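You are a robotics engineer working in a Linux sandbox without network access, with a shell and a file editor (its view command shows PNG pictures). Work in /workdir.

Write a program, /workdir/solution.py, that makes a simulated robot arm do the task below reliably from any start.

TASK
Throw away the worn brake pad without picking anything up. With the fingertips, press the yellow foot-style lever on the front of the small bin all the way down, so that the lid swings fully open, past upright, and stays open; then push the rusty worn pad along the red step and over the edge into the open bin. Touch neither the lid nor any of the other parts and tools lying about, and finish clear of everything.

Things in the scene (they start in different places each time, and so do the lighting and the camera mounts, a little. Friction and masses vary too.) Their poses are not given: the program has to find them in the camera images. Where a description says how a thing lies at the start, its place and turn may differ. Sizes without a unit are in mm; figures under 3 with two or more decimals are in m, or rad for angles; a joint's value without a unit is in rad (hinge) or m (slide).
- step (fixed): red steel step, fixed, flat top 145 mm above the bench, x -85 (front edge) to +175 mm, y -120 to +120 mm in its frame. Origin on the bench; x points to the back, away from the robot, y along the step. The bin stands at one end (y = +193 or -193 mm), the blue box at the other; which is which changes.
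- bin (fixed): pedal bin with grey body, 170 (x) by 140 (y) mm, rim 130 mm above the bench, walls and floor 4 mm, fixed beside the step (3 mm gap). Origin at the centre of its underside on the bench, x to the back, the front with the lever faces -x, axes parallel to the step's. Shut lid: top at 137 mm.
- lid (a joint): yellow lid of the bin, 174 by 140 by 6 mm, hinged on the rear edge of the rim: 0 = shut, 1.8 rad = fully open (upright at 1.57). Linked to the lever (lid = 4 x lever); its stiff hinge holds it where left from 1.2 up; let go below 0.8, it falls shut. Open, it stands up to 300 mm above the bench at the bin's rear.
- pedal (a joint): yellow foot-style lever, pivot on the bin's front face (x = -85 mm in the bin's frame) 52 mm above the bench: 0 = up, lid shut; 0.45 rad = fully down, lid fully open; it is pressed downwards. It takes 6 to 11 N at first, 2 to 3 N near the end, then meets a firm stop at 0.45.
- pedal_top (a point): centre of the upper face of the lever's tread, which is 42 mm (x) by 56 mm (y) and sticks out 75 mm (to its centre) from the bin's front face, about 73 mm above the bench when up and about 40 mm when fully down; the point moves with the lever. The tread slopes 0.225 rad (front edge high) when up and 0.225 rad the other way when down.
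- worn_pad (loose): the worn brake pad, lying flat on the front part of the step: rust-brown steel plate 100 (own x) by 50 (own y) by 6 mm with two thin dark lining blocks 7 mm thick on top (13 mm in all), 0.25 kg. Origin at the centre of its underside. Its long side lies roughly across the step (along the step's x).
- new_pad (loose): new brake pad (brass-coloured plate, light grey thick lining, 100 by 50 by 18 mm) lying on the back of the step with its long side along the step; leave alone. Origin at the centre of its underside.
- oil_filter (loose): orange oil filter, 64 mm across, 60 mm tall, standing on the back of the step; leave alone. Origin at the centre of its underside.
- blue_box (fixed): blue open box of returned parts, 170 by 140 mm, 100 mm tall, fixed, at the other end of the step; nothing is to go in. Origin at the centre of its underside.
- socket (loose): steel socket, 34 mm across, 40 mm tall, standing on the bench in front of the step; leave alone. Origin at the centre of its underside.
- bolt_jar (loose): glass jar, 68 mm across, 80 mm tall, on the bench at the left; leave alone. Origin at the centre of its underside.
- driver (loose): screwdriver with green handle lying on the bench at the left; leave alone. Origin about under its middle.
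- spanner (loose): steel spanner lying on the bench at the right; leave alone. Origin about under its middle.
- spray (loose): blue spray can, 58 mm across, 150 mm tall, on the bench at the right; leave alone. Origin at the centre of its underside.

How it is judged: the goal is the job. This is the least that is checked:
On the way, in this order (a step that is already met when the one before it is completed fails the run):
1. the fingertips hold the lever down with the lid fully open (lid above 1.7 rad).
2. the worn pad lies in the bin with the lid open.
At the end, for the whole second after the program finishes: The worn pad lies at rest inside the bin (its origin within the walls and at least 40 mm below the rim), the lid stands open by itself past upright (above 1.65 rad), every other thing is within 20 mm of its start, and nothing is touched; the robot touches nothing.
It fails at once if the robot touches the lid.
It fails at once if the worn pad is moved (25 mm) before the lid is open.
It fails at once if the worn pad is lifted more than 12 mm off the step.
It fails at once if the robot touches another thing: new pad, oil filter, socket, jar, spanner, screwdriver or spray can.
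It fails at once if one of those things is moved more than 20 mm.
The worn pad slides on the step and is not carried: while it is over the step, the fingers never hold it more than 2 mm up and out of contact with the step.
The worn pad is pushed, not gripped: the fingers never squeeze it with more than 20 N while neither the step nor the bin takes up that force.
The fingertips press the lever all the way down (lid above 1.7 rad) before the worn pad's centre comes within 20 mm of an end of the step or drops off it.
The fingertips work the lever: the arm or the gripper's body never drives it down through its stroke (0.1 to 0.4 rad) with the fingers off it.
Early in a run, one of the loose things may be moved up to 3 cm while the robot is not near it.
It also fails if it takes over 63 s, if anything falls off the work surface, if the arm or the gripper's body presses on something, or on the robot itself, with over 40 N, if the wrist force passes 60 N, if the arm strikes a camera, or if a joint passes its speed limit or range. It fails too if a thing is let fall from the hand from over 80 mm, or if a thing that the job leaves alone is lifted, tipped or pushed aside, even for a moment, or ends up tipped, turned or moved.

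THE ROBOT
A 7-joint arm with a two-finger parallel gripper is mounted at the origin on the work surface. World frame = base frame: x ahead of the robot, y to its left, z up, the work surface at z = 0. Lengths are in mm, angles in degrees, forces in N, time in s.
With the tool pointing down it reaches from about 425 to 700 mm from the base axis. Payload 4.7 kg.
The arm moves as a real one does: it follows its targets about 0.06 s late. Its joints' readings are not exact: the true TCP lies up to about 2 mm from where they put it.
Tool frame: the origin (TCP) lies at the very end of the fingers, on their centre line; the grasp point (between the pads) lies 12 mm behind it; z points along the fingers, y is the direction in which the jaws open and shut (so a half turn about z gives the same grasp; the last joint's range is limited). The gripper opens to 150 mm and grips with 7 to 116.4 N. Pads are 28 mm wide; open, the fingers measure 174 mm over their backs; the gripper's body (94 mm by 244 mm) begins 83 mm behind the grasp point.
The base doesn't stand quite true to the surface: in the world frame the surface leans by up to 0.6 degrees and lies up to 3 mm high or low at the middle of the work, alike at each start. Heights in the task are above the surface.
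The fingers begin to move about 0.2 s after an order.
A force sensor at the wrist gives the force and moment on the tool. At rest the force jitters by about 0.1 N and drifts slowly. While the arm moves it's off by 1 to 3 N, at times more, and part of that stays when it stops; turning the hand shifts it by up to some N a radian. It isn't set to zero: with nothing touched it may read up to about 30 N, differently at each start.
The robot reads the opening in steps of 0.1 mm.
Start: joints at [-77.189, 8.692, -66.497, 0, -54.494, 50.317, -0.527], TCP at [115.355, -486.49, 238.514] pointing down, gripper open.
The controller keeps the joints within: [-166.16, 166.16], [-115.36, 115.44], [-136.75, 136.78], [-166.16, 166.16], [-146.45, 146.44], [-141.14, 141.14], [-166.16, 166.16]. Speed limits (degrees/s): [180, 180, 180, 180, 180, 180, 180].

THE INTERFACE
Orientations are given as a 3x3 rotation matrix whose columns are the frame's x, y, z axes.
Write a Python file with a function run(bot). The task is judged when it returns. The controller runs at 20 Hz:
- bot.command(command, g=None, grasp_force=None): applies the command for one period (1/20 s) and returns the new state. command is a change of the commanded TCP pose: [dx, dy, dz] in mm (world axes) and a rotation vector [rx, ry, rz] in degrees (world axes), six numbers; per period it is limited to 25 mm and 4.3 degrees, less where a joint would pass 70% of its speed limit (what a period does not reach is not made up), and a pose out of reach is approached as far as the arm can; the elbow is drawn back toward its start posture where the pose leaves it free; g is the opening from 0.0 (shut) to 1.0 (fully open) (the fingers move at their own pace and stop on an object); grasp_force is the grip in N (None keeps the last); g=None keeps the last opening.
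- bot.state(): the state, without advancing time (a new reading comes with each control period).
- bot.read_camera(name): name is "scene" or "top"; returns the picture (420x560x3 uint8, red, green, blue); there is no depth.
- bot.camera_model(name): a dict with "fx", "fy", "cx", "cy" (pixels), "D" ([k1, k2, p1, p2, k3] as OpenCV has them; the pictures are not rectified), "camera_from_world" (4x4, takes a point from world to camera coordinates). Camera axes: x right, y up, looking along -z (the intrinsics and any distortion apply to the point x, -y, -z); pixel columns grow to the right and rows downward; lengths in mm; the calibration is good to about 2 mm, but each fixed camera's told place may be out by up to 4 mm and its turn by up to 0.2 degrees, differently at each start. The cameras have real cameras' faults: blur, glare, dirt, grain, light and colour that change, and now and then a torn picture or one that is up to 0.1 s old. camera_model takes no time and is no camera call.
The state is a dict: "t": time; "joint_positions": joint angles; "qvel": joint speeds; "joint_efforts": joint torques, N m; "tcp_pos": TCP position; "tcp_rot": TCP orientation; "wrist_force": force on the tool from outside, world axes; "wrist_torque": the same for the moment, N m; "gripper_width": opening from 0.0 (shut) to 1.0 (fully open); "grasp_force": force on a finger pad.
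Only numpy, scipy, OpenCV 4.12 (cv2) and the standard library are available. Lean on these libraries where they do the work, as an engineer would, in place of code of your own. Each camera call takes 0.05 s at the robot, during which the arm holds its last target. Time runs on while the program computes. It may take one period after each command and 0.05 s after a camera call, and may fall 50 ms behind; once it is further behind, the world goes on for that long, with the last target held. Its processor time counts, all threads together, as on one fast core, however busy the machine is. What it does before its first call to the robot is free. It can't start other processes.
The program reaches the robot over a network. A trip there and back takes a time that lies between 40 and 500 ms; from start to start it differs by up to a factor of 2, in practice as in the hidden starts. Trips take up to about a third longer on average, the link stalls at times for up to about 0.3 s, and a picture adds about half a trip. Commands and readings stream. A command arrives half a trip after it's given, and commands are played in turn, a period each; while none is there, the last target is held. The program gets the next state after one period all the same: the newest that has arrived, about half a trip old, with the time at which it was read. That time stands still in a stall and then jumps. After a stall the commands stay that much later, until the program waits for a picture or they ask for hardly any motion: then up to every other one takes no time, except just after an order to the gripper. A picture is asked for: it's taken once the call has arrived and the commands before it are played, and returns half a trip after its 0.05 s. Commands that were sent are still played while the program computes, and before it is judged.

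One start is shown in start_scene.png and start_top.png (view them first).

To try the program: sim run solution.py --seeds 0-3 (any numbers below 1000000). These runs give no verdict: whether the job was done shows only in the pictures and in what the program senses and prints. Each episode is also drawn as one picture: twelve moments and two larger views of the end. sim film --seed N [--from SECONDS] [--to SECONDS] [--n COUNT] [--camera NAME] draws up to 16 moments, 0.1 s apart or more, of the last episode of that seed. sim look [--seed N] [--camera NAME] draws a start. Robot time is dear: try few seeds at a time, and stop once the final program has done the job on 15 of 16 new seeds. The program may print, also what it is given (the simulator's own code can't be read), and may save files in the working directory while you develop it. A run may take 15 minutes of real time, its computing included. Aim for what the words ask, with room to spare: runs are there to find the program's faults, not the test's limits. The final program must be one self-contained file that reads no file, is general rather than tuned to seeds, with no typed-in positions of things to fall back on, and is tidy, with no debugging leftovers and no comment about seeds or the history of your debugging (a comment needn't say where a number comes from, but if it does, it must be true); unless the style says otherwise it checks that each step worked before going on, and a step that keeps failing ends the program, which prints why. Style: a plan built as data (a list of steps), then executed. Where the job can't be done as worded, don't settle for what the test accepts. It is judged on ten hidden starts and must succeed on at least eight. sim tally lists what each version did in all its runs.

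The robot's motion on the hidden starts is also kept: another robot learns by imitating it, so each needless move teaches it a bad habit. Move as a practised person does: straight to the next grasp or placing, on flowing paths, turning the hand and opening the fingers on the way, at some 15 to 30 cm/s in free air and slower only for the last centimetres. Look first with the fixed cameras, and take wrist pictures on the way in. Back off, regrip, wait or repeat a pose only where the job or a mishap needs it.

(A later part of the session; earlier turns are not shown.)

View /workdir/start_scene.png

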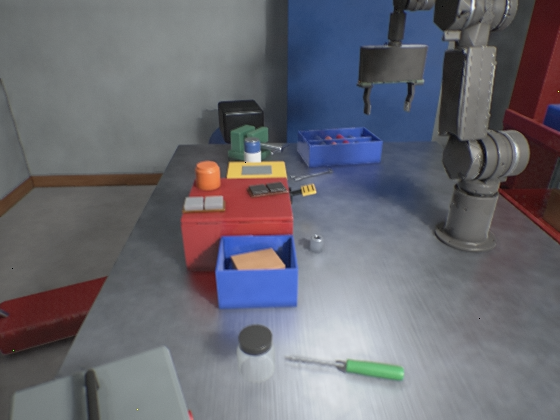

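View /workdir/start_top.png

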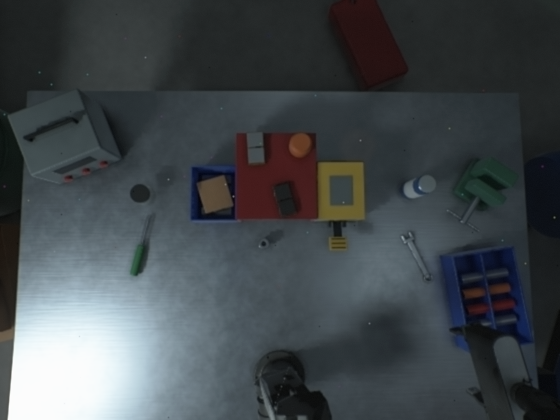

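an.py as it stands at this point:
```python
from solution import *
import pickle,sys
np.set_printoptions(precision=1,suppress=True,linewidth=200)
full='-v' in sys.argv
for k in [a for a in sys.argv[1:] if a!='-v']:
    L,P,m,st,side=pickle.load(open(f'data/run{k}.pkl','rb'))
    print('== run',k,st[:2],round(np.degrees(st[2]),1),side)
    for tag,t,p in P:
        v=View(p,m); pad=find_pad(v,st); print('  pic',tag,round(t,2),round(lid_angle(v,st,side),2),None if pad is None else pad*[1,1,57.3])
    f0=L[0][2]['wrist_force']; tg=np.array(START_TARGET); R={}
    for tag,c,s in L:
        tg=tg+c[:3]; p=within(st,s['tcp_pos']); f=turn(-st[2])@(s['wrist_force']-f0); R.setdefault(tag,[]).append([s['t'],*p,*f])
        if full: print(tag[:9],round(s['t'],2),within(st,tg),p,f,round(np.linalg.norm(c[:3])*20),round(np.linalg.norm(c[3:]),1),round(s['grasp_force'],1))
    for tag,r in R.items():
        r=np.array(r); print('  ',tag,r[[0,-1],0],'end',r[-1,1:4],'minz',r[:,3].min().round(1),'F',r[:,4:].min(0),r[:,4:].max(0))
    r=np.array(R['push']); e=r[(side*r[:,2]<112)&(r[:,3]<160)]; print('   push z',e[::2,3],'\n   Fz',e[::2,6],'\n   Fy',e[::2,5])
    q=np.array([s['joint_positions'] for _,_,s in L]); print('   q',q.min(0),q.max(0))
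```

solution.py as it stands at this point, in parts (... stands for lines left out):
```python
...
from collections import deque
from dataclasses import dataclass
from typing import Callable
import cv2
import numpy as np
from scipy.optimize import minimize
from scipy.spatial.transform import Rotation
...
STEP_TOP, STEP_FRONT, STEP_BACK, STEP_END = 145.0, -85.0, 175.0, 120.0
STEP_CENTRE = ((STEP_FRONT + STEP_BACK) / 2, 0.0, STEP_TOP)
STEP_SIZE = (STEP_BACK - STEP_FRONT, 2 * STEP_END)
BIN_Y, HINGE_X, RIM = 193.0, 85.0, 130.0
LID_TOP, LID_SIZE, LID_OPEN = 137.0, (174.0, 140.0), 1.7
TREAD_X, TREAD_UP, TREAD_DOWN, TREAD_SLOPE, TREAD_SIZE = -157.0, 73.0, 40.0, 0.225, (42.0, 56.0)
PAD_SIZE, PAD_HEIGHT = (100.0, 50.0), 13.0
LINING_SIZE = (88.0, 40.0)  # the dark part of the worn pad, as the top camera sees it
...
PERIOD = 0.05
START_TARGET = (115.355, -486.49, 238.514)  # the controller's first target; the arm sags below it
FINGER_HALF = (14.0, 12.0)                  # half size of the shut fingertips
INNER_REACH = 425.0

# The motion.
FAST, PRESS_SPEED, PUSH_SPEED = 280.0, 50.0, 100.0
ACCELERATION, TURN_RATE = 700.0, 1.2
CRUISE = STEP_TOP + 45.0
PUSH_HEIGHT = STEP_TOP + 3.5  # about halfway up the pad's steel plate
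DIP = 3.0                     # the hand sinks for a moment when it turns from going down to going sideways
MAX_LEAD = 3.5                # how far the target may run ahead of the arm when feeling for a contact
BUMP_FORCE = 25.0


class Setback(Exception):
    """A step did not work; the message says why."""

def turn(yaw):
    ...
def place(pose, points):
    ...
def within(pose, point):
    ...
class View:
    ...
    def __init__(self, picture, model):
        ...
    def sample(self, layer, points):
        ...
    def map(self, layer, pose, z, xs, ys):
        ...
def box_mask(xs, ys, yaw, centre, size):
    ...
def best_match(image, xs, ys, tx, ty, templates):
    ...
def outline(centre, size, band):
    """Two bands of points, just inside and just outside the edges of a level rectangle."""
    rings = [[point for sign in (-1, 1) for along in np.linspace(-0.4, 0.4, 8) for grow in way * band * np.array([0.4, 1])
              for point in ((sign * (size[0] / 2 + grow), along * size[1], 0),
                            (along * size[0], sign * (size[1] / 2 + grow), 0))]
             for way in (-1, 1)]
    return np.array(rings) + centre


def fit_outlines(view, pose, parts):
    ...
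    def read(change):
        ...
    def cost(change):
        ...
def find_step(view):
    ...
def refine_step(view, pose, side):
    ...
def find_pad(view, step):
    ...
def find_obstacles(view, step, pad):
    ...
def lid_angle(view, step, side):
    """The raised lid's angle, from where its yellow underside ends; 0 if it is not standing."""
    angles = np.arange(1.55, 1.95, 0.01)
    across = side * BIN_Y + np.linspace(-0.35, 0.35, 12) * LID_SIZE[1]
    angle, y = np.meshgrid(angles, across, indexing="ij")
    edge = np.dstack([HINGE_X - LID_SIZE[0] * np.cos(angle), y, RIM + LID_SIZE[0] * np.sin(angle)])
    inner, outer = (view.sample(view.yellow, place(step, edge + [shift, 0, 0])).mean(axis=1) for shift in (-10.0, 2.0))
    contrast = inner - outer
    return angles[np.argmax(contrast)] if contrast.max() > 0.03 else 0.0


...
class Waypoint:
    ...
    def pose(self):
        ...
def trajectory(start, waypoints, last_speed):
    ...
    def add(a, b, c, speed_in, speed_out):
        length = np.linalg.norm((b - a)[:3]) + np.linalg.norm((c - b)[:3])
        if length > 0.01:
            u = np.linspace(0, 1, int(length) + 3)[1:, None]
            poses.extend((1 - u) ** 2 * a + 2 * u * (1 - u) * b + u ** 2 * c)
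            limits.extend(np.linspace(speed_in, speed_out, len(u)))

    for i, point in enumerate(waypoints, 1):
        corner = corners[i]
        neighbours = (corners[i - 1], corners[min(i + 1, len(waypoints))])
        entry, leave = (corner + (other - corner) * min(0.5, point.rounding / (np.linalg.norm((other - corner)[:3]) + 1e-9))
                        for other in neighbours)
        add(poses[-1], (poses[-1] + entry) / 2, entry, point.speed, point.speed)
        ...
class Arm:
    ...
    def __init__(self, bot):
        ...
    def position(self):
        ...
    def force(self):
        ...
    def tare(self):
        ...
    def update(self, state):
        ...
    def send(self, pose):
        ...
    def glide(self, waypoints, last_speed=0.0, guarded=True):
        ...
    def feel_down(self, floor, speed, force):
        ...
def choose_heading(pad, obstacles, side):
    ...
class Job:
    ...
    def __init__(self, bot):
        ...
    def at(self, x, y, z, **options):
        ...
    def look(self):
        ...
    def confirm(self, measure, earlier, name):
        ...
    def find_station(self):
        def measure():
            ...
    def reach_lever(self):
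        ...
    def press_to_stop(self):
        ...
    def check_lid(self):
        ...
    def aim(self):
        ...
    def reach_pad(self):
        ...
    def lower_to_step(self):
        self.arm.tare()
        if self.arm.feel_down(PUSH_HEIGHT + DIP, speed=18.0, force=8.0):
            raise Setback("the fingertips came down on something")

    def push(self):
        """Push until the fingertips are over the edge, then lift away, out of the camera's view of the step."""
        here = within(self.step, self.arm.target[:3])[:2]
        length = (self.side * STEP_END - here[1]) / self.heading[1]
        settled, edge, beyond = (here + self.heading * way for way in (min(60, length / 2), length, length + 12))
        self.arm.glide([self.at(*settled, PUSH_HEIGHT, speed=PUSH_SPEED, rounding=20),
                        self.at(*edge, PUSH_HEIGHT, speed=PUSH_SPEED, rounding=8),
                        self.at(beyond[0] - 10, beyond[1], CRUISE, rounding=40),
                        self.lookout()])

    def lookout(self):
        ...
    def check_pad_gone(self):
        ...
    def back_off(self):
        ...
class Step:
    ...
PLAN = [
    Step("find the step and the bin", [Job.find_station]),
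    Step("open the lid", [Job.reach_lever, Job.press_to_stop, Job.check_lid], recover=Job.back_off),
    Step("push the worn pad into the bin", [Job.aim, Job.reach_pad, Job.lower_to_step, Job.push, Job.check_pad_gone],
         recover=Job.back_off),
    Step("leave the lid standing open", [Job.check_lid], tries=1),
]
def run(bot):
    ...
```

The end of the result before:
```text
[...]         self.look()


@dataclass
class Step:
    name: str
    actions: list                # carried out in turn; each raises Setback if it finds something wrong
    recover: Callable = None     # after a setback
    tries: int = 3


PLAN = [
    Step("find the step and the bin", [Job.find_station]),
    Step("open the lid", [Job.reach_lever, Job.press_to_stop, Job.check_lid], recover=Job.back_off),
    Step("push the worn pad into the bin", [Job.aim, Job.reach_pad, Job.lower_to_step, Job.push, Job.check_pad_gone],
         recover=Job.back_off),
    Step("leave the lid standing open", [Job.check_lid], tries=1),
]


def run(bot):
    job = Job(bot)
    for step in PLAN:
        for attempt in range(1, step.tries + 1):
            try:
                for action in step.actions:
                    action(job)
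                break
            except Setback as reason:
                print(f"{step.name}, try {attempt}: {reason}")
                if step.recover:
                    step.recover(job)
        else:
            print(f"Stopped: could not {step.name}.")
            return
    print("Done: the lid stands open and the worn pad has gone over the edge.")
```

```bash
cd /workdir; sed -i 's/for shift in (-10.0, 2.0))/for shift in (-4.0, 8.0))/' solution.py
python3 - <<'E'
import pickle,numpy as np,re
src=open('/workdir/solution.py').read().replace("    return angles[np.argmax(contrast)] if contrast.max() > 0.03 else 0.0","    return round(angles[np.argmax(contrast)],2),round(float(contrast.max()),2)")
open('/workdir/tmpmod.py','w').write(src)
import sys; sys.path.insert(0,'/workdir')
from tmpmod import *
for k in range(10):
    L,P,m,st,side=pickle.load(open(f'/workdir/data/run{k}.pkl','rb'))
    print(k,[tuple(map(float,lid_angle(View(p,m),st,side))) for _,_,p in P][1:5])
E
rm tmpmod.py; python3 -m pyflakes solution.py 2>/dev/null; awk 'length>120{print FNR": "length}' solution.py
```

```text
0 [(1.94, -0.0), (1.8, 0.08), (1.8, 0.08)]
1 [(1.55, 0.0), (1.79, 0.41), (1.79, 0.41), (1.79, 0.4)]
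2 [(1.55, 0.0), (1.79, 0.16), (1.79, 0.18)]
3 [(1.55, 0.0), (1.79, 0.4), (1.8, 0.39)]
4 [(1.55, 0.0), (1.81, 0.09), (1.81, 0.09)]
5 [(1.55, 0.0), (1.79, 0.37), (1.8, 0.35), (1.79, 0.37)]
6 [(1.55, 0.0), (1.8, 0.35), (1.8, 0.35), (1.8, 0.35)]
7 [(1.8, 0.0), (1.79, 0.36), (1.79, 0.36), (1.79, 0.36)]
8 [(1.55, 0.0), (1.82, 0.35), (1.82, 0.35), (1.82, 0.36)]
9 [(1.55, 0.0), (1.81, 0.34), (1.81, 0.33), (1.81, 0.33)]
113: 122
234: 124
```

```bash
cd /workdir; python3 - <<'E'
s=open('solution.py').read()
def rep(a,b):
    global s
    assert s.count(a)==1,a
    s=s.replace(a,b)
rep("contrast.max() > 0.03","contrast.max() > 0.02")
rep("np.linspace(-0.4, 0.4, 8) for grow in way * band * np.array([0.4, 1])\n","np.linspace(-0.4, 0.4, 8)\n              for grow in (0.4 * way * band, way * band)\n")
rep('''        neighbours = (corners[i - 1], corners[min(i + 1, len(waypoints))])
        entry, leave = (corner + (other - corner) * min(0.5, point.rounding / (np.linalg.norm((other - corner)[:3]) + 1e-9))
                        for other in neighbours)
''','''        legs = (corners[i - 1] - corner, corners[min(i + 1, len(waypoints))] - corner)
        entry, leave = (corner + leg * min(0.5, point.rounding / (np.linalg.norm(leg[:3]) + 1e-9)) for leg in legs)
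''')
open('solution.py','w').write(s)
E
cat > sheet.py <<'E'
import sys,glob,cv2,numpy as np,os
T=[]
for s in sys.argv[1:]:
    f=max(glob.glob(f'pics/film_*_{s}.png'),key=os.path.getmtime); im=cv2.imread(f)
    top=im[675+110:675+310,110:470]; top=np.uint8(255*(top/255.)**.55); sc=im[675+110:675+410,600+170:600+470]
    t=np.hstack([cv2.resize(top,(630,350),interpolation=cv2.INTER_CUBIC),cv2.resize(sc,(350,350))]); cv2.putText(t,s,(5,20),0,.7,(0,0,255),2); T.append(t)
cv2.imwrite('m.png',np.vstack([np.hstack(T[i:i+2]) for i in range(0,len(T),2)]))
E
sim run solution.py --seeds 1000-1003; sim run solution.py --seeds 1004-1007; python3 sheet.py $(seq 1000 1007)
```

View /workdir/m.png

```text
seed 1000: ran (11.87 s)
  peaks (forces smoothed over 0.04 s; joint_speed as a share of its limit): {'wrist_N': 29.32, 'joint_speed': 0.32}
  printed:
    Done: the lid stands open and the worn pad has gone over the edge.
seed 1001: ran (11.81 s)
  peaks (forces smoothed over 0.04 s; joint_speed as a share of its limit): {'wrist_N': 26.66, 'joint_speed': 0.29}
  printed:
    Done: the lid stands open and the worn pad has gone over the edge.
seed 1002: ran (12.21 s)
  peaks (forces smoothed over 0.04 s; joint_speed as a share of its limit): {'wrist_N': 25.69, 'joint_speed': 0.33}
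  printed:
    Done: the lid stands open and the worn pad has gone over the edge.
seed 1003: ran (10.64 s)
  peaks (forces smoothed over 0.04 s; joint_speed as a share of its limit): {'wrist_N': 32.85, 'joint_speed': 0.26}
  printed:
    Done: the lid stands open and the worn pad has gone over the edge.
seed 1000 drawn, picture: /workdir/pics/film_16_1000.png
seed 1001 drawn, picture: /workdir/pics/film_16_1001.png
seed 1002 drawn, picture: /workdir/pics/film_16_1002.png
seed 1003 drawn, picture: /workdir/pics/film_16_1003.png
4 run
seed 1004: ran (12.41 s)
  peaks (forces smoothed over 0.04 s; joint_speed as a share of its limit): {'wrist_N': 20.7, 'joint_speed': 0.3}
  printed:
    Done: the lid stands open and the worn pad has gone over the edge.
seed 1005: ran (13.11 s)
  peaks (forces smoothed over 0.04 s; joint_speed as a share of its limit): {'wrist_N': 31.14, 'joint_speed': 0.26}
  printed:
    Done: the lid stands open and the worn pad has gone over the edge.
seed 1006: ran (15.28 s)
  peaks (forces smoothed over 0.04 s; joint_speed as a share of its limit): {'wrist_N': 30.62, 'joint_speed': 0.28}
  printed:
    push the worn pad into the bin, try 1: the hand met an unexpected force of 25 N
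    Done: the lid stands open and the worn pad has gone over the edge.
seed 1007: ran (12.92 s)
  peaks (forces smoothed over 0.04 s; joint_speed as a share of its limit): {'wrist_N': 27.59, 'joint_speed': 0.25}
  printed:
    Done: the lid stands open and the worn pad has gone over the edge.
seed 1004 drawn, picture: /workdir/pics/film_20_1004.png
seed 1005 drawn, picture: /workdir/pics/film_20_1005.png
seed 1006 drawn, picture: /workdir/pics/film_20_1006.png
seed 1007 drawn, picture: /workdir/pics/film_20_1007.png
4 run
```

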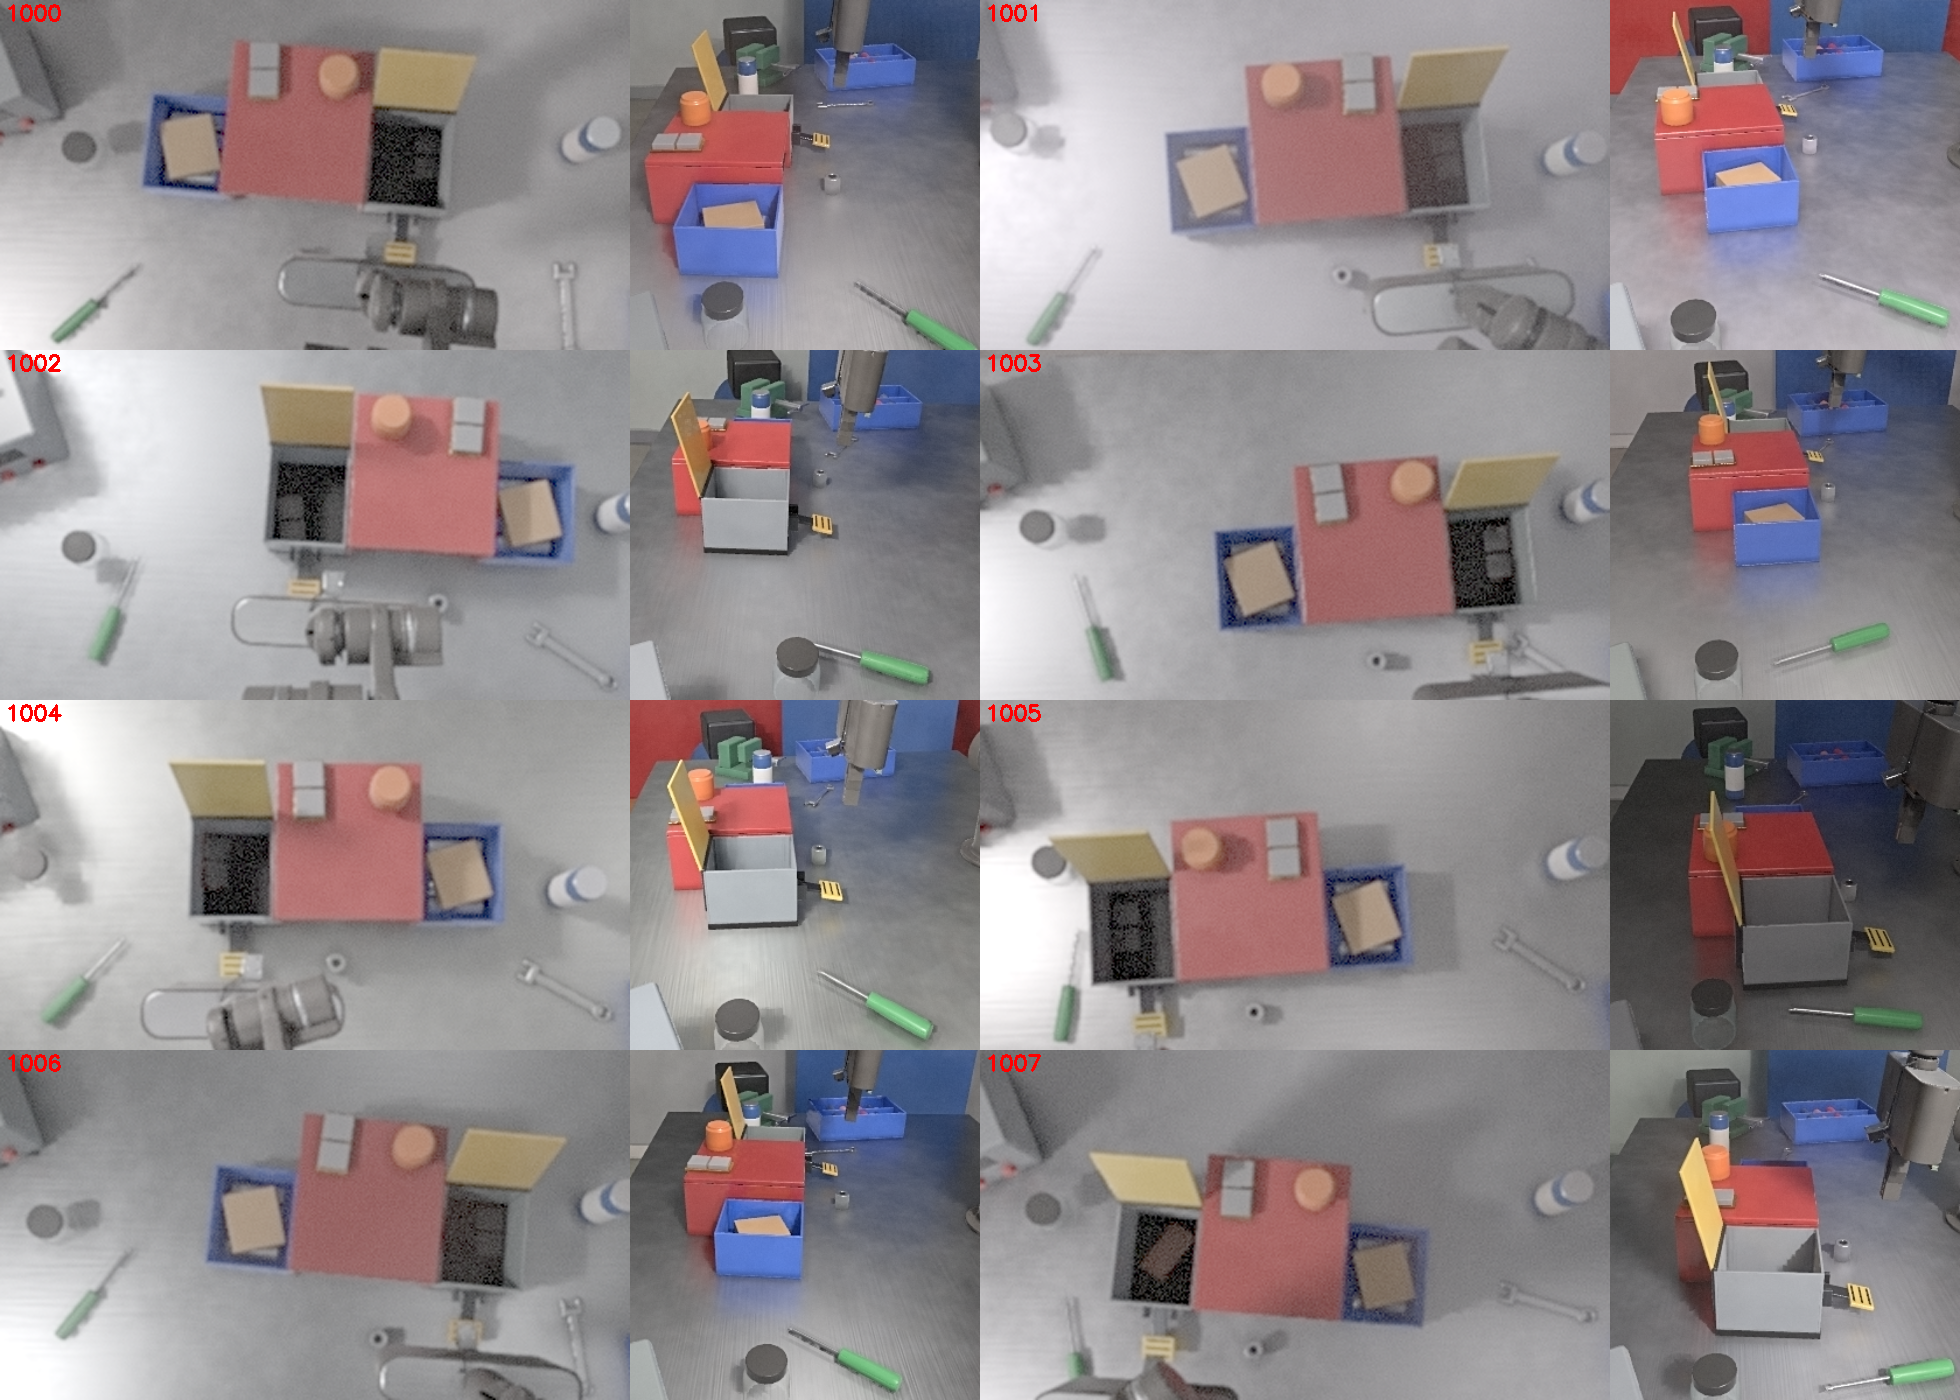

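```bash
cd /workdir; (cat solution.py; echo "TOUCH=False"; cat wrap.txt) > dev.py; cp pics/film_20_1006.png m0.png; sim run dev.py --seeds 1006; python3 an.py 10 -v | awk '($2>3.0 && $2<9.0) || /pic/'
```

View /workdir/m0.png

```text
seed 1006: ran (15.24 s, 0.05 s of it while the program computed)
  peaks (forces smoothed over 0.04 s; joint_speed as a share of its limit): {'wrist_N': 30.98, 'joint_speed': 0.28}
  printed:
    push the worn pad into the bin, try 1: the hand met an unexpected force of 26 N
    Done: the lid stands open and the worn pad has gone over the edge.
    log 10
seed 1006 drawn, picture: /workdir/pics/film_21_1006.png
1 run
  pic find_station 0.1 0.0 [-20.8  16.5  -4. ]
  pic find_station 0.23 0.0 [-20.6  16.4  -2.7]
  pic check_lid 3.85 1.82 [-20.8  16.7  -4. ]
  pic push 8.79 1.82 [-13.7 -39.7   1. ]
  pic aim 8.92 1.82 [-14.  -39.8   1.2]
  pic check_pad_gone 13.79 1.83 None
  pic check_lid 13.92 1.82 None
reach_lev 3.02 [-157. -193.   48.] [-158.9 -192.5   56.4] [0. 2. 8.] 50 0.0 3.0
reach_lev 3.08 [-157.  -193.    45.6] [-158.9 -192.6   53.9] [-0.3  1.8  7.8] 49 0.0 2.8
reach_lev 3.12 [-157. -193.   44.] [-158.8 -192.5   51.3] [0.3 1.7 7. ] 32 0.0 2.6
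press_to_ 3.17 [-157.  -193.    43.3] [-158.6 -192.6   48.9] [0.9 2.1 6.5] 14 0.0 2.3
press_to_ 3.23 [-157.  -193.    42.6] [-158.4 -192.7   46.5] [1.3 1.6 5.6] 14 0.0 1.8
press_to_ 3.27 [-157.  -193.    41.9] [-158.2 -192.6   44.5] [2.4 1.6 3.3] 14 0.0 1.0
press_to_ 3.33 [-157.  -193.    41.2] [-158.1 -192.6   43.5] [1.9 1.  3.5] 14 0.0 0.8
press_to_ 3.38 [-157.  -193.    40.5] [-157.9 -192.6   42.8] [1.4 1.5 4. ] 14 0.0 1.0
press_to_ 3.42 [-157.  -193.    39.8] [-157.7 -192.6   42.1] [1.5 1.3 4. ] 14 0.0 0.9
press_to_ 3.48 [-157.  -193.    39.1] [-157.5 -192.7   41.4] [1.9 1.2 3.6] 14 0.0 0.8
press_to_ 3.52 [-157.  -193.    38.4] [-157.3 -192.9   40.8] [2.  1.2 3.8] 14 0.0 0.8
press_to_ 3.58 [-157.  -193.    37.7] [-157.1 -192.9   40. ] [1.8 1.2 4.5] 14 0.0 1.0
press_to_ 3.62 [-157. -193.   37.] [-157.1 -193.    39.9] [0.1 1.8 9.5] 14 0.0 3.6
press_to_ 3.67 [-157.  -193.    36.4] [-157.1 -193.    39.8] [-3.4  3.3 17.9] 12 0.0 8.7
reach_pad 3.91 [-156.9 -192.8   37.3] [-157.  -193.    39.6] [-8.3  5.9 28.6] 18 0.0 14.0
reach_pad 3.95 [-156.7 -192.4   39.8] [-157.  -193.1   39.7] [-8.4  5.9 28. ] 51 0.1 13.8
reach_pad 4.01 [-156.3 -191.7   44.1] [-157.  -193.1   39.7] [-8.3  6.1 27.4] 87 0.2 13.5
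reach_pad 4.06 [-155.8 -190.7   50.1] [-157.  -193.    39.8] [-5.2  4.6 22.1] 122 0.3 10.6
reach_pad 4.11 [-155.2 -189.4   57.7] [-157.2 -192.9   40.1] [ 4.9 -0.2  0.9] 156 0.3 0.0
reach_pad 4.16 [-154.4 -187.8   67.1] [-159.1 -192.2   42.5] [2.  0.9 0.3] 191 0.4 0.0
reach_pad 4.21 [-153.4 -185.9   78.2] [-161.2 -192.6   47.6] [ 2.6 -0.2 -0.8] 226 0.5 0.0
reach_pad 4.26 [-152.3 -183.7   91. ] [-160.7 -191.8   56.3] [ 1.7 -1.3 -0.1] 261 0.5 0.0
reach_pad 4.31 [-151.1 -181.4  104.7] [-158.6 -190.    67.2] [ 3.5 -0.8  0.6] 279 0.6 0.0
reach_pad 4.36 [-150.  -179.1  118.4] [-157.2 -188.2   79.5] [ 2.9 -0.9 -0.9] 279 0.6 0.0
reach_pad 4.41 [-148.4 -175.9  131.9] [-155.6 -186.1   93.1] [ 2.7 -0.6  0.2] 279 0.6 0.0
reach_pad 4.46 [-146.2 -171.6  144.5] [-153.7 -184.   107.1] [ 2.8 -1.3  0.6] 269 0.6 0.0
reach_pad 4.51 [-143.5 -166.3  155.2] [-151.8 -181.6  121.5] [ 2.  -0.7 -0.1] 245 0.5 0.0
reach_pad 4.56 [-140.4 -160.1  164.3] [-149.1 -178.2  136. ] [ 1.  -0.4  3.6] 229 0.5 0.0
reach_pad 4.61 [-136.8 -153.   171.9] [-145.4 -173.8  148.5] [ 3.2 -0.8  3.3] 221 0.5 0.0
reach_pad 4.66 [-132.7 -144.8  178.2] [-142.3 -168.   158.5] [1.9 0.7 2.5] 222 0.5 0.0
reach_pad 4.71 [-128.  -135.6  183.2] [-139.  -161.   166.4] [ 0.7 -0.4  1.6] 230 0.4 0.0
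reach_pad 4.76 [-122.7 -125.   186.9] [-135.  -153.2  173.1] [1.8 0.4 2.9] 248 0.4 0.0
reach_pad 4.81 [-116.7 -113.1  189.2] [-130.4 -144.4  178.6] [ 3.2 -0.1  4.1] 272 0.4 0.0
reach_pad 4.86 [-110.4 -100.6  190. ] [-125.1 -134.3  182.7] [ 1.7 -0.1  4. ] 279 0.4 0.0
reach_pad 4.91 [-104.1  -88.2  190. ] [-119.2 -122.9  185.5] [ 1.8 -1.   2.3] 279 0.3 0.0
reach_pad 4.96 [-97.8 -75.7 190. ] [-112.7 -109.9  186.8] [ 3.8 -1.5  3. ] 279 0.3 0.0
reach_pad 5.01 [-91.5 -63.3 190. ] [-106.6  -94.5  186.7] [ 3.3 -1.   2.9] 279 0.3 0.0
reach_pad 5.06 [-85.2 -50.8 190. ] [-101.4  -80.2  186. ] [3.3 0.9 2.8] 279 0.3 0.0
reach_pad 5.11 [-78.9 -38.4 190. ] [-95.4 -66.8 185.7] [ 3.1 -0.2  2.7] 279 0.3 0.0
reach_pad 5.16 [-72.7 -25.9 190. ] [-88.9 -53.8 185.7] [3.2 0.1 0.7] 279 0.3 0.0
reach_pad 5.21 [-66.4 -13.5 190. ] [-82.5 -41.2 185.7] [ 2.8 -0.4  1.8] 279 0.3 0.0
reach_pad 5.26 [-60.1  -1.  190. ] [-76.3 -28.9 185.7] [2.  0.5 1.7] 279 0.3 0.0
reach_pad 5.31 [-53.8  11.4 190. ] [-70.1 -16.6 185.6] [2.6 0.5 0.7] 279 0.3 0.0
reach_pad 5.36 [-47.5  23.8 190. ] [-63.8  -4.2 185.6] [ 2.5 -0.9  1.6] 278 0.3 0.0
reach_pad 5.41 [-41.9  35.1 190. ] [-57.5   8.2 185.6] [ 1.8 -0.1  1.8] 252 0.3 0.0
reach_pad 5.46 [-37.   44.8 189.9] [-51.3  20.4 185.5] [2.8 0.6 1.6] 217 0.3 0.0
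reach_pad 5.51 [-32.9  52.9 188.9] [-45.2  32.5 185.4] [3.7 1.  1.8] 183 0.2 0.0
reach_pad 5.56 [-29.7  59.3 186.9] [-39.6  44.1 185.2] [3.6 0.4 3.1] 148 0.2 0.0
reach_pad 5.61 [-27.5  63.6 184. ] [-34.3  54.9 184.6] [2.8 6.9 4. ] 114 0.1 0.0
reach_pad 5.66 [-26.1  66.3 180.4] [-28.8  61.1 183.2] [3.4 1.3 1.8] 93 0.1 0.0
reach_pad 5.71 [-25.5  67.6 176. ] [-26.2  65.5 180.9] [4.7 1.3 1. ] 93 0.0 0.0
reach_pad 5.76 [-25.4  67.7 170.3] [-25.8  68.4 178.1] [3.1 2.1 1.4] 115 0.0 0.0
reach_pad 5.81 [-25.4  67.7 164.5] [-25.6  69.3 175.4] [2.6 0.7 0.6] 116 0.0 0.0
reach_pad 5.86 [-25.4  67.7 160.4] [-24.1  69.2 173.6] [2.6 0.6 3.5] 82 0.0 0.0
reach_pad 5.91 [-25.4  67.7 158. ] [-22.3  68.7 169.7] [ 4.5 -0.6  3.2] 48 0.0 0.0
lower_to_ 5.95 [-25.4  67.7 157.1] [-22.6  68.3 164.9] [4.8 0.4 1.1] 18 0.0 0.0
lower_to_ 6.01 [-25.4  67.7 156.2] [-24.9  68.  160. ] [ 3.1  0.4 -0.2] 18 0.0 0.0
lower_to_ 6.06 [-25.4  67.7 155.3] [-26.   67.8 158.4] [2.8 0.2 0.9] 18 0.0 0.0
lower_to_ 6.1 [-25.4  67.7 154.5] [-26.2  67.6 157.9] [2.9 0.2 2.1] 16 0.0 0.0
lower_to_ 6.15 [-25.4  67.7 154.4] [-25.9  67.5 157. ] [3.5 0.3 2.2] 2 0.0 0.0
lower_to_ 6.21 [-25.4  67.7 153.5] [-25.7  67.4 155.8] [3.1 0.3 1.5] 18 0.0 0.0
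lower_to_ 6.26 [-25.4  67.7 152.6] [-25.7  67.4 155.3] [2.8 0.5 1.6] 18 0.0 0.0
lower_to_ 6.31 [-25.4  67.7 151.8] [-25.4  67.4 154.8] [3.5 0.1 2.2] 17 0.0 0.0
lower_to_ 6.36 [-25.4  67.7 151.5] [-25.4  67.5 153.7] [3.2 0.5 1.6] 5 0.0 0.0
push 6.41 [-25.3  66.8 151.5] [-25.5  67.6 152.3] [3.3 0.7 1.1] 18 0.0 0.0
push 6.46 [-25.1  64.2 151.3] [-25.8  67.7 151.5] [2.9 0.5 1. ] 52 0.0 0.0
push 6.51 [-24.7  59.9 151.1] [-25.6  67.6 151.4] [3.2 0.3 1.3] 87 0.0 0.0
push 6.56 [-24.2  54.9 150.9] [-25.4  67.3 151.5] [2.8 3.4 1.5] 100 0.0 0.0
push 6.61 [-23.8  49.9 150.6] [-25.   64.  151.3] [3.2 1.9 1.9] 100 0.0 0.0
push 6.65 [-23.3  45.  150.4] [-24.6  59.7 151.1] [2.7 0.6 1.4] 100 0.0 0.0
push 6.71 [-22.8  40.  150.1] [-24.1  53.6 150.7] [2.3 3.6 4.3] 100 0.0 2.0
push 6.76 [-22.4  35.  149.9] [-24.1  48.9 151. ] [2.5 5.2 4.4] 100 0.0 1.9
push 6.81 [-21.9  30.1 149.6] [-23.9  43.7 150.9] [2.6 5.9 8.9] 100 0.0 4.6
push 6.86 [-21.5  25.1 149.4] [-23.4  38.9 150.9] [2.5 6.4 9.8] 100 0.0 5.2
push 6.91 [-21.   20.1 149.1] [-22.9  34.2 150.8] [ 1.8  8.  13. ] 100 0.0 6.7
push 6.95 [-20.5  15.1 149. ] [-22.5  30.3 150.8] [ 1.6  8.9 16.3] 100 0.0 8.2
push 7.01 [-20.1  10.2 148.8] [-22.   25.  150.7] [ 1.7 10.4 20.3] 100 0.0 10.4
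push 7.06 [-19.6   5.2 148.7] [-21.7  20.6 150.6] [ 1.8 12.  23.8] 100 0.0 12.6
push 7.1 [-19.2   0.2 148.6] [-21.3  17.  150.6] [ 0.8 12.8 25.4] 100 0.0 13.3
push 7.16 [-18.7  -4.8 148.5] [-20.6  11.4 150.6] [ 0.6 12.6 26.5] 100 0.0 13.6
push 7.21 [-18.7  -4.8 149.4] [-19.9   6.5 150.6] [ 0.7 13.2 26.5] 18 0.0 13.8
push 7.26 [-18.7  -4.8 151.9] [-19.2   1.6 150.6] [ 1.4 11.9 26.6] 50 0.0 13.7
push 7.31 [-18.7  -4.8 156.1] [-18.7  -1.3 150.7] [ 1.8  8.2 21.7] 84 0.0 10.9
push 7.36 [-18.7  -4.8 162. ] [-18.8  -1.6 150.9] [ 3.8  7.7 10.6] 118 0.0 5.3
push 7.41 [-18.7  -4.8 169.5] [-19.   -2.7 151.6] [ 3.4  1.6 -0.5] 151 0.0 0.0
push 7.46 [-19.2  -5.2 176.7] [-19.7  -4.  154.5] [ 2.9 -0.  -3. ] 143 0.0 0.4
push 7.51 [-20.8  -6.4 182. ] [-20.3  -4.9 161.3] [ 2.3 -0.8  0.4] 115 0.1 0.0
push 7.56 [-23.3  -8.3 186. ] [-20.   -5.6 169.4] [2.6 1.  4.1] 102 0.1 0.0
push 7.61 [-26.9 -11.  188.9] [-18.7  -6.5 175.3] [3.6 1.2 2.2] 106 0.1 0.0
push 7.66 [-31.7 -14.8 190.6] [-19.5  -7.7 180.1] [4.7 1.1 2.3] 128 0.2 0.0
push 7.71 [-38.1 -19.7 191.1] [-24.   -9.4 184.7] [ 3.   2.5 -0.1] 161 0.2 0.0
push 7.75 [-45.8 -25.6 191.5] [-26.8 -12.6 189.4] [2.3 0.5 1.7] 194 0.3 0.0
push 7.81 [-54.8 -32.5 192.1] [-31.7 -18.3 193.6] [5.5 1.7 3.1] 228 0.3 0.0
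push 7.86 [-65.2 -40.5 192.6] [-39.6 -24.1 194.1] [3.5 2.5 1.5] 261 0.3 0.0
push 7.91 [-76.1 -48.8 193.3] [-48.8 -31.1 194.2] [2.6 1.7 0.7] 275 0.4 0.0
push 7.96 [-87.  -57.2 193.9] [-58.6 -39.3 195.1] [3.8 1.4 2. ] 275 0.4 0.0
push 8.01 [-97.9 -65.5 194.5] [-69.4 -48.4 196.1] [2.9 0.4 1.1] 275 0.4 0.0
push 8.06 [-108.8  -73.9  195.1] [-81.1 -57.6 197. ] [3.2 1.7 1.2] 275 0.4 0.0
push 8.11 [-119.6  -82.2  195.7] [-93.3 -66.2 197.8] [3.1 1.  1.6] 275 0.4 0.0
push 8.16 [-130.5  -90.6  196.3] [-106.3  -74.3  198.4] [0.9 0.5 3.1] 275 0.4 0.0
push 8.21 [-141.4  -98.9  197. ] [-117.4  -82.6  199. ] [3.  0.8 0.6] 275 0.4 0.0
push 8.26 [-152.3 -107.2  197.6] [-128.   -91.   199.8] [3.5 0.2 1.4] 274 0.4 0.0
push 8.31 [-162.3 -114.9  198.1] [-139.   -99.4  200.5] [3.  1.  1.7] 253 0.3 0.0
push 8.36 [-171.  -121.6  198.6] [-150.  -107.7  201.1] [ 3.1 -0.2  1.4] 219 0.3 0.0
push 8.41 [-178.3 -127.2  199.1] [-160.7 -115.8  201.9] [ 3.2 -0.1  1.9] 185 0.2 0.0
push 8.46 [-184.3 -131.8  199.4] [-170.4 -124.   202.5] [2.8 0.3 1.6] 152 0.2 0.0
push 8.51 [-189.  -135.4  199.7] [-179.2 -132.3  203. ] [ 3.1 -0.2  2. ] 118 0.2 0.0
push 8.56 [-192.3 -137.9  199.8] [-187.6 -141.   203.2] [ 0.3 -5.5  1.5] 84 0.1 0.0
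push 8.61 [-194.3 -139.4  200. ] [-193.  -145.   203.6] [ 1.8 -0.9  1.9] 49 0.1 0.0
push 8.66 [-195. -140.  200.] [-196.1 -146.7  203.7] [ 1.2 -0.7  1.9] 18 0.0 0.0
reach_pad 8.97 [-194.3 -139.4  200. ] [-194.5 -139.4  201. ] [2.6 0.1 2.1] 17 0.1 0.0
```

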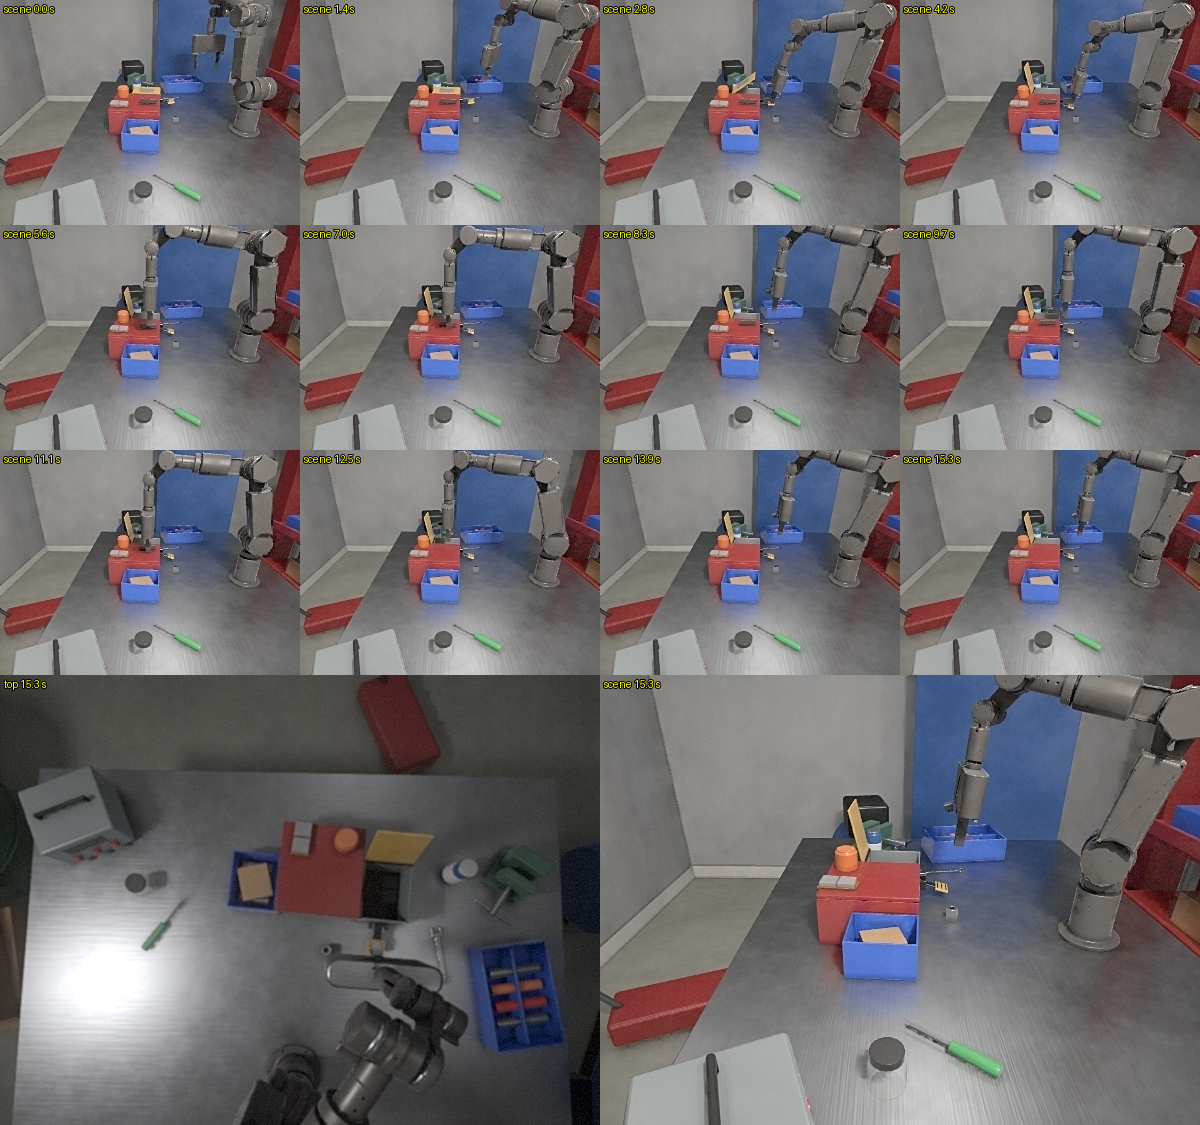

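```bash
cd /workdir; python3 - <<'E'
s=open('solution.py').read()
def rep(a,b):
    global s
    assert s.count(a)==1,a
    s=s.replace(a,b)
i=s.index("PUSH_HEIGHT = STEP_TOP"); j=s.index("MAX_LEAD =")
s=s[:i]+"PUSH_HEIGHT = STEP_TOP + 4.0  # just below the top of the pad's 6 mm steel plate\n"+s[j:]
rep("PUSH_HEIGHT + DIP","PUSH_HEIGHT")
rep('''        settled, edge, beyond = (here + self.heading * way for way in (min(60, length / 2), length, length + 12))
        self.arm.glide([self.at(*settled, PUSH_HEIGHT, speed=PUSH_SPEED, rounding=20),
                        self.at(*edge,''','''        edge, beyond = here + self.heading * length, here + self.heading * (length + 12)
        self.arm.glide([self.at(*edge,''')
open('solution.py','w').write(s)
E
(cat solution.py; echo "TOUCH=False"; cat wrap.txt) > dev.py; sim run dev.py --seeds 1006; sim run dev.py --seeds 163; sim run dev.py --seeds 12;  python3 an.py 11 12 13 | grep -A3 -E "^   push \["
```

```text
seed 1006: ran (11.25 s, 0.05 s of it while the program computed)
  peaks (forces smoothed over 0.04 s; joint_speed as a share of its limit): {'wrist_N': 30.98, 'joint_speed': 0.28}
  printed:
    Done: the lid stands open and the worn pad has gone over the edge.
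    log 11
seed 1006 drawn, picture: /workdir/pics/film_22_1006.png
1 run
seed 163: ran (11.82 s, 0.06 s of it while the program computed)
  peaks (forces smoothed over 0.04 s; joint_speed as a share of its limit): {'wrist_N': 26.93, 'joint_speed': 0.32}
  printed:
    Done: the lid stands open and the worn pad has gone over the edge.
    log 12
seed 163 drawn, picture: /workdir/pics/film_23_163.png
1 run
seed 12: ran (12.22 s, 0.1 s of it while the program computed)
  peaks (forces smoothed over 0.04 s; joint_speed as a share of its limit): {'wrist_N': 33.43, 'joint_speed': 0.3}
  printed:
    Done: the lid stands open and the worn pad has gone over the edge.
    log 13
seed 12 drawn, picture: /workdir/pics/film_24_12.png
1 run
   push [6.6 9.7] end [-191.9 -144.7  206.1] minz 145.8 F [ 0.5 -2.3 -0. ] [4.7 4.7 5.1]
   push z [150.  148.8 148.9 148.6 148.1 147.  145.9 146.  147.  147.9 148.4 148.7 148.8 148.9 148.9 148.9 149.  149.2 149.3 149. ] 
   Fz [1.4 1.  0.8 2.  3.  2.4 2.9 0.8 0.9 0.6 1.1 0.9 0.2 0.6 1.2 0.6 1.8 2.1 1.9 1.3] 
   Fy [0.6 0.3 2.  4.7 2.9 2.  1.6 0.5 1.8 0.9 2.  1.8 1.1 2.2 1.7 2.3 1.4 2.1 0.4 0.3]
--
   push [ 7.  10.1] end [-184.9 -143.5  205.5] minz 145.5 F [-4.1 -3.  -1.7] [1.7 4.5 2.5]
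   push z [150.8 149.  148.7 146.9 145.7 145.6 146.6 147.7 148.1 148.6 148.7 148.8 148.9 148.9 148.9 149.  149.1 149.2 149.6 149.3] 
   Fz [ 1.2 -0.   1.1 -0.   1.1  0.1 -0.6 -0.2 -1.1 -1.5 -0.3 -0.7 -0.9  0.1 -0.3  0.4 -0.1  1.6  2.5  0.3] 
   Fy [-0.  -0.1  2.8  0.1  2.8  1.9  2.1  1.2  0.8  1.7  1.3  1.1  1.4  0.9  1.4  1.5  1.6  1.3  4.3  0.6]
--
   push [ 7.7 10.6] end [-189.1 -139.7  205.6] minz 144.9 F [-2.  -7.1 -1.8] [4.1 4.4 3.2]
   push z [151.3 149.3 148.1 144.9 146.2 147.1 148.  148.5 148.8 148.9 149.  149.  149.  149.1 149.2 149.2 149.7 149.1] 
   Fz [ 1.8  1.   2.5  0.1 -0.1 -0.1  0.4  0.4  0.4  0.3  0.2  0.2  0.2  0.6  1.5  0.7  3.2  0.8] 
   Fy [-0.8 -0.3 -0.5  3.7  4.4  0.5  0.2  0.3  1.1  1.4  0.3  1.6  0.8 -0.2  1.4  0.8  1.7 -0.8]
```

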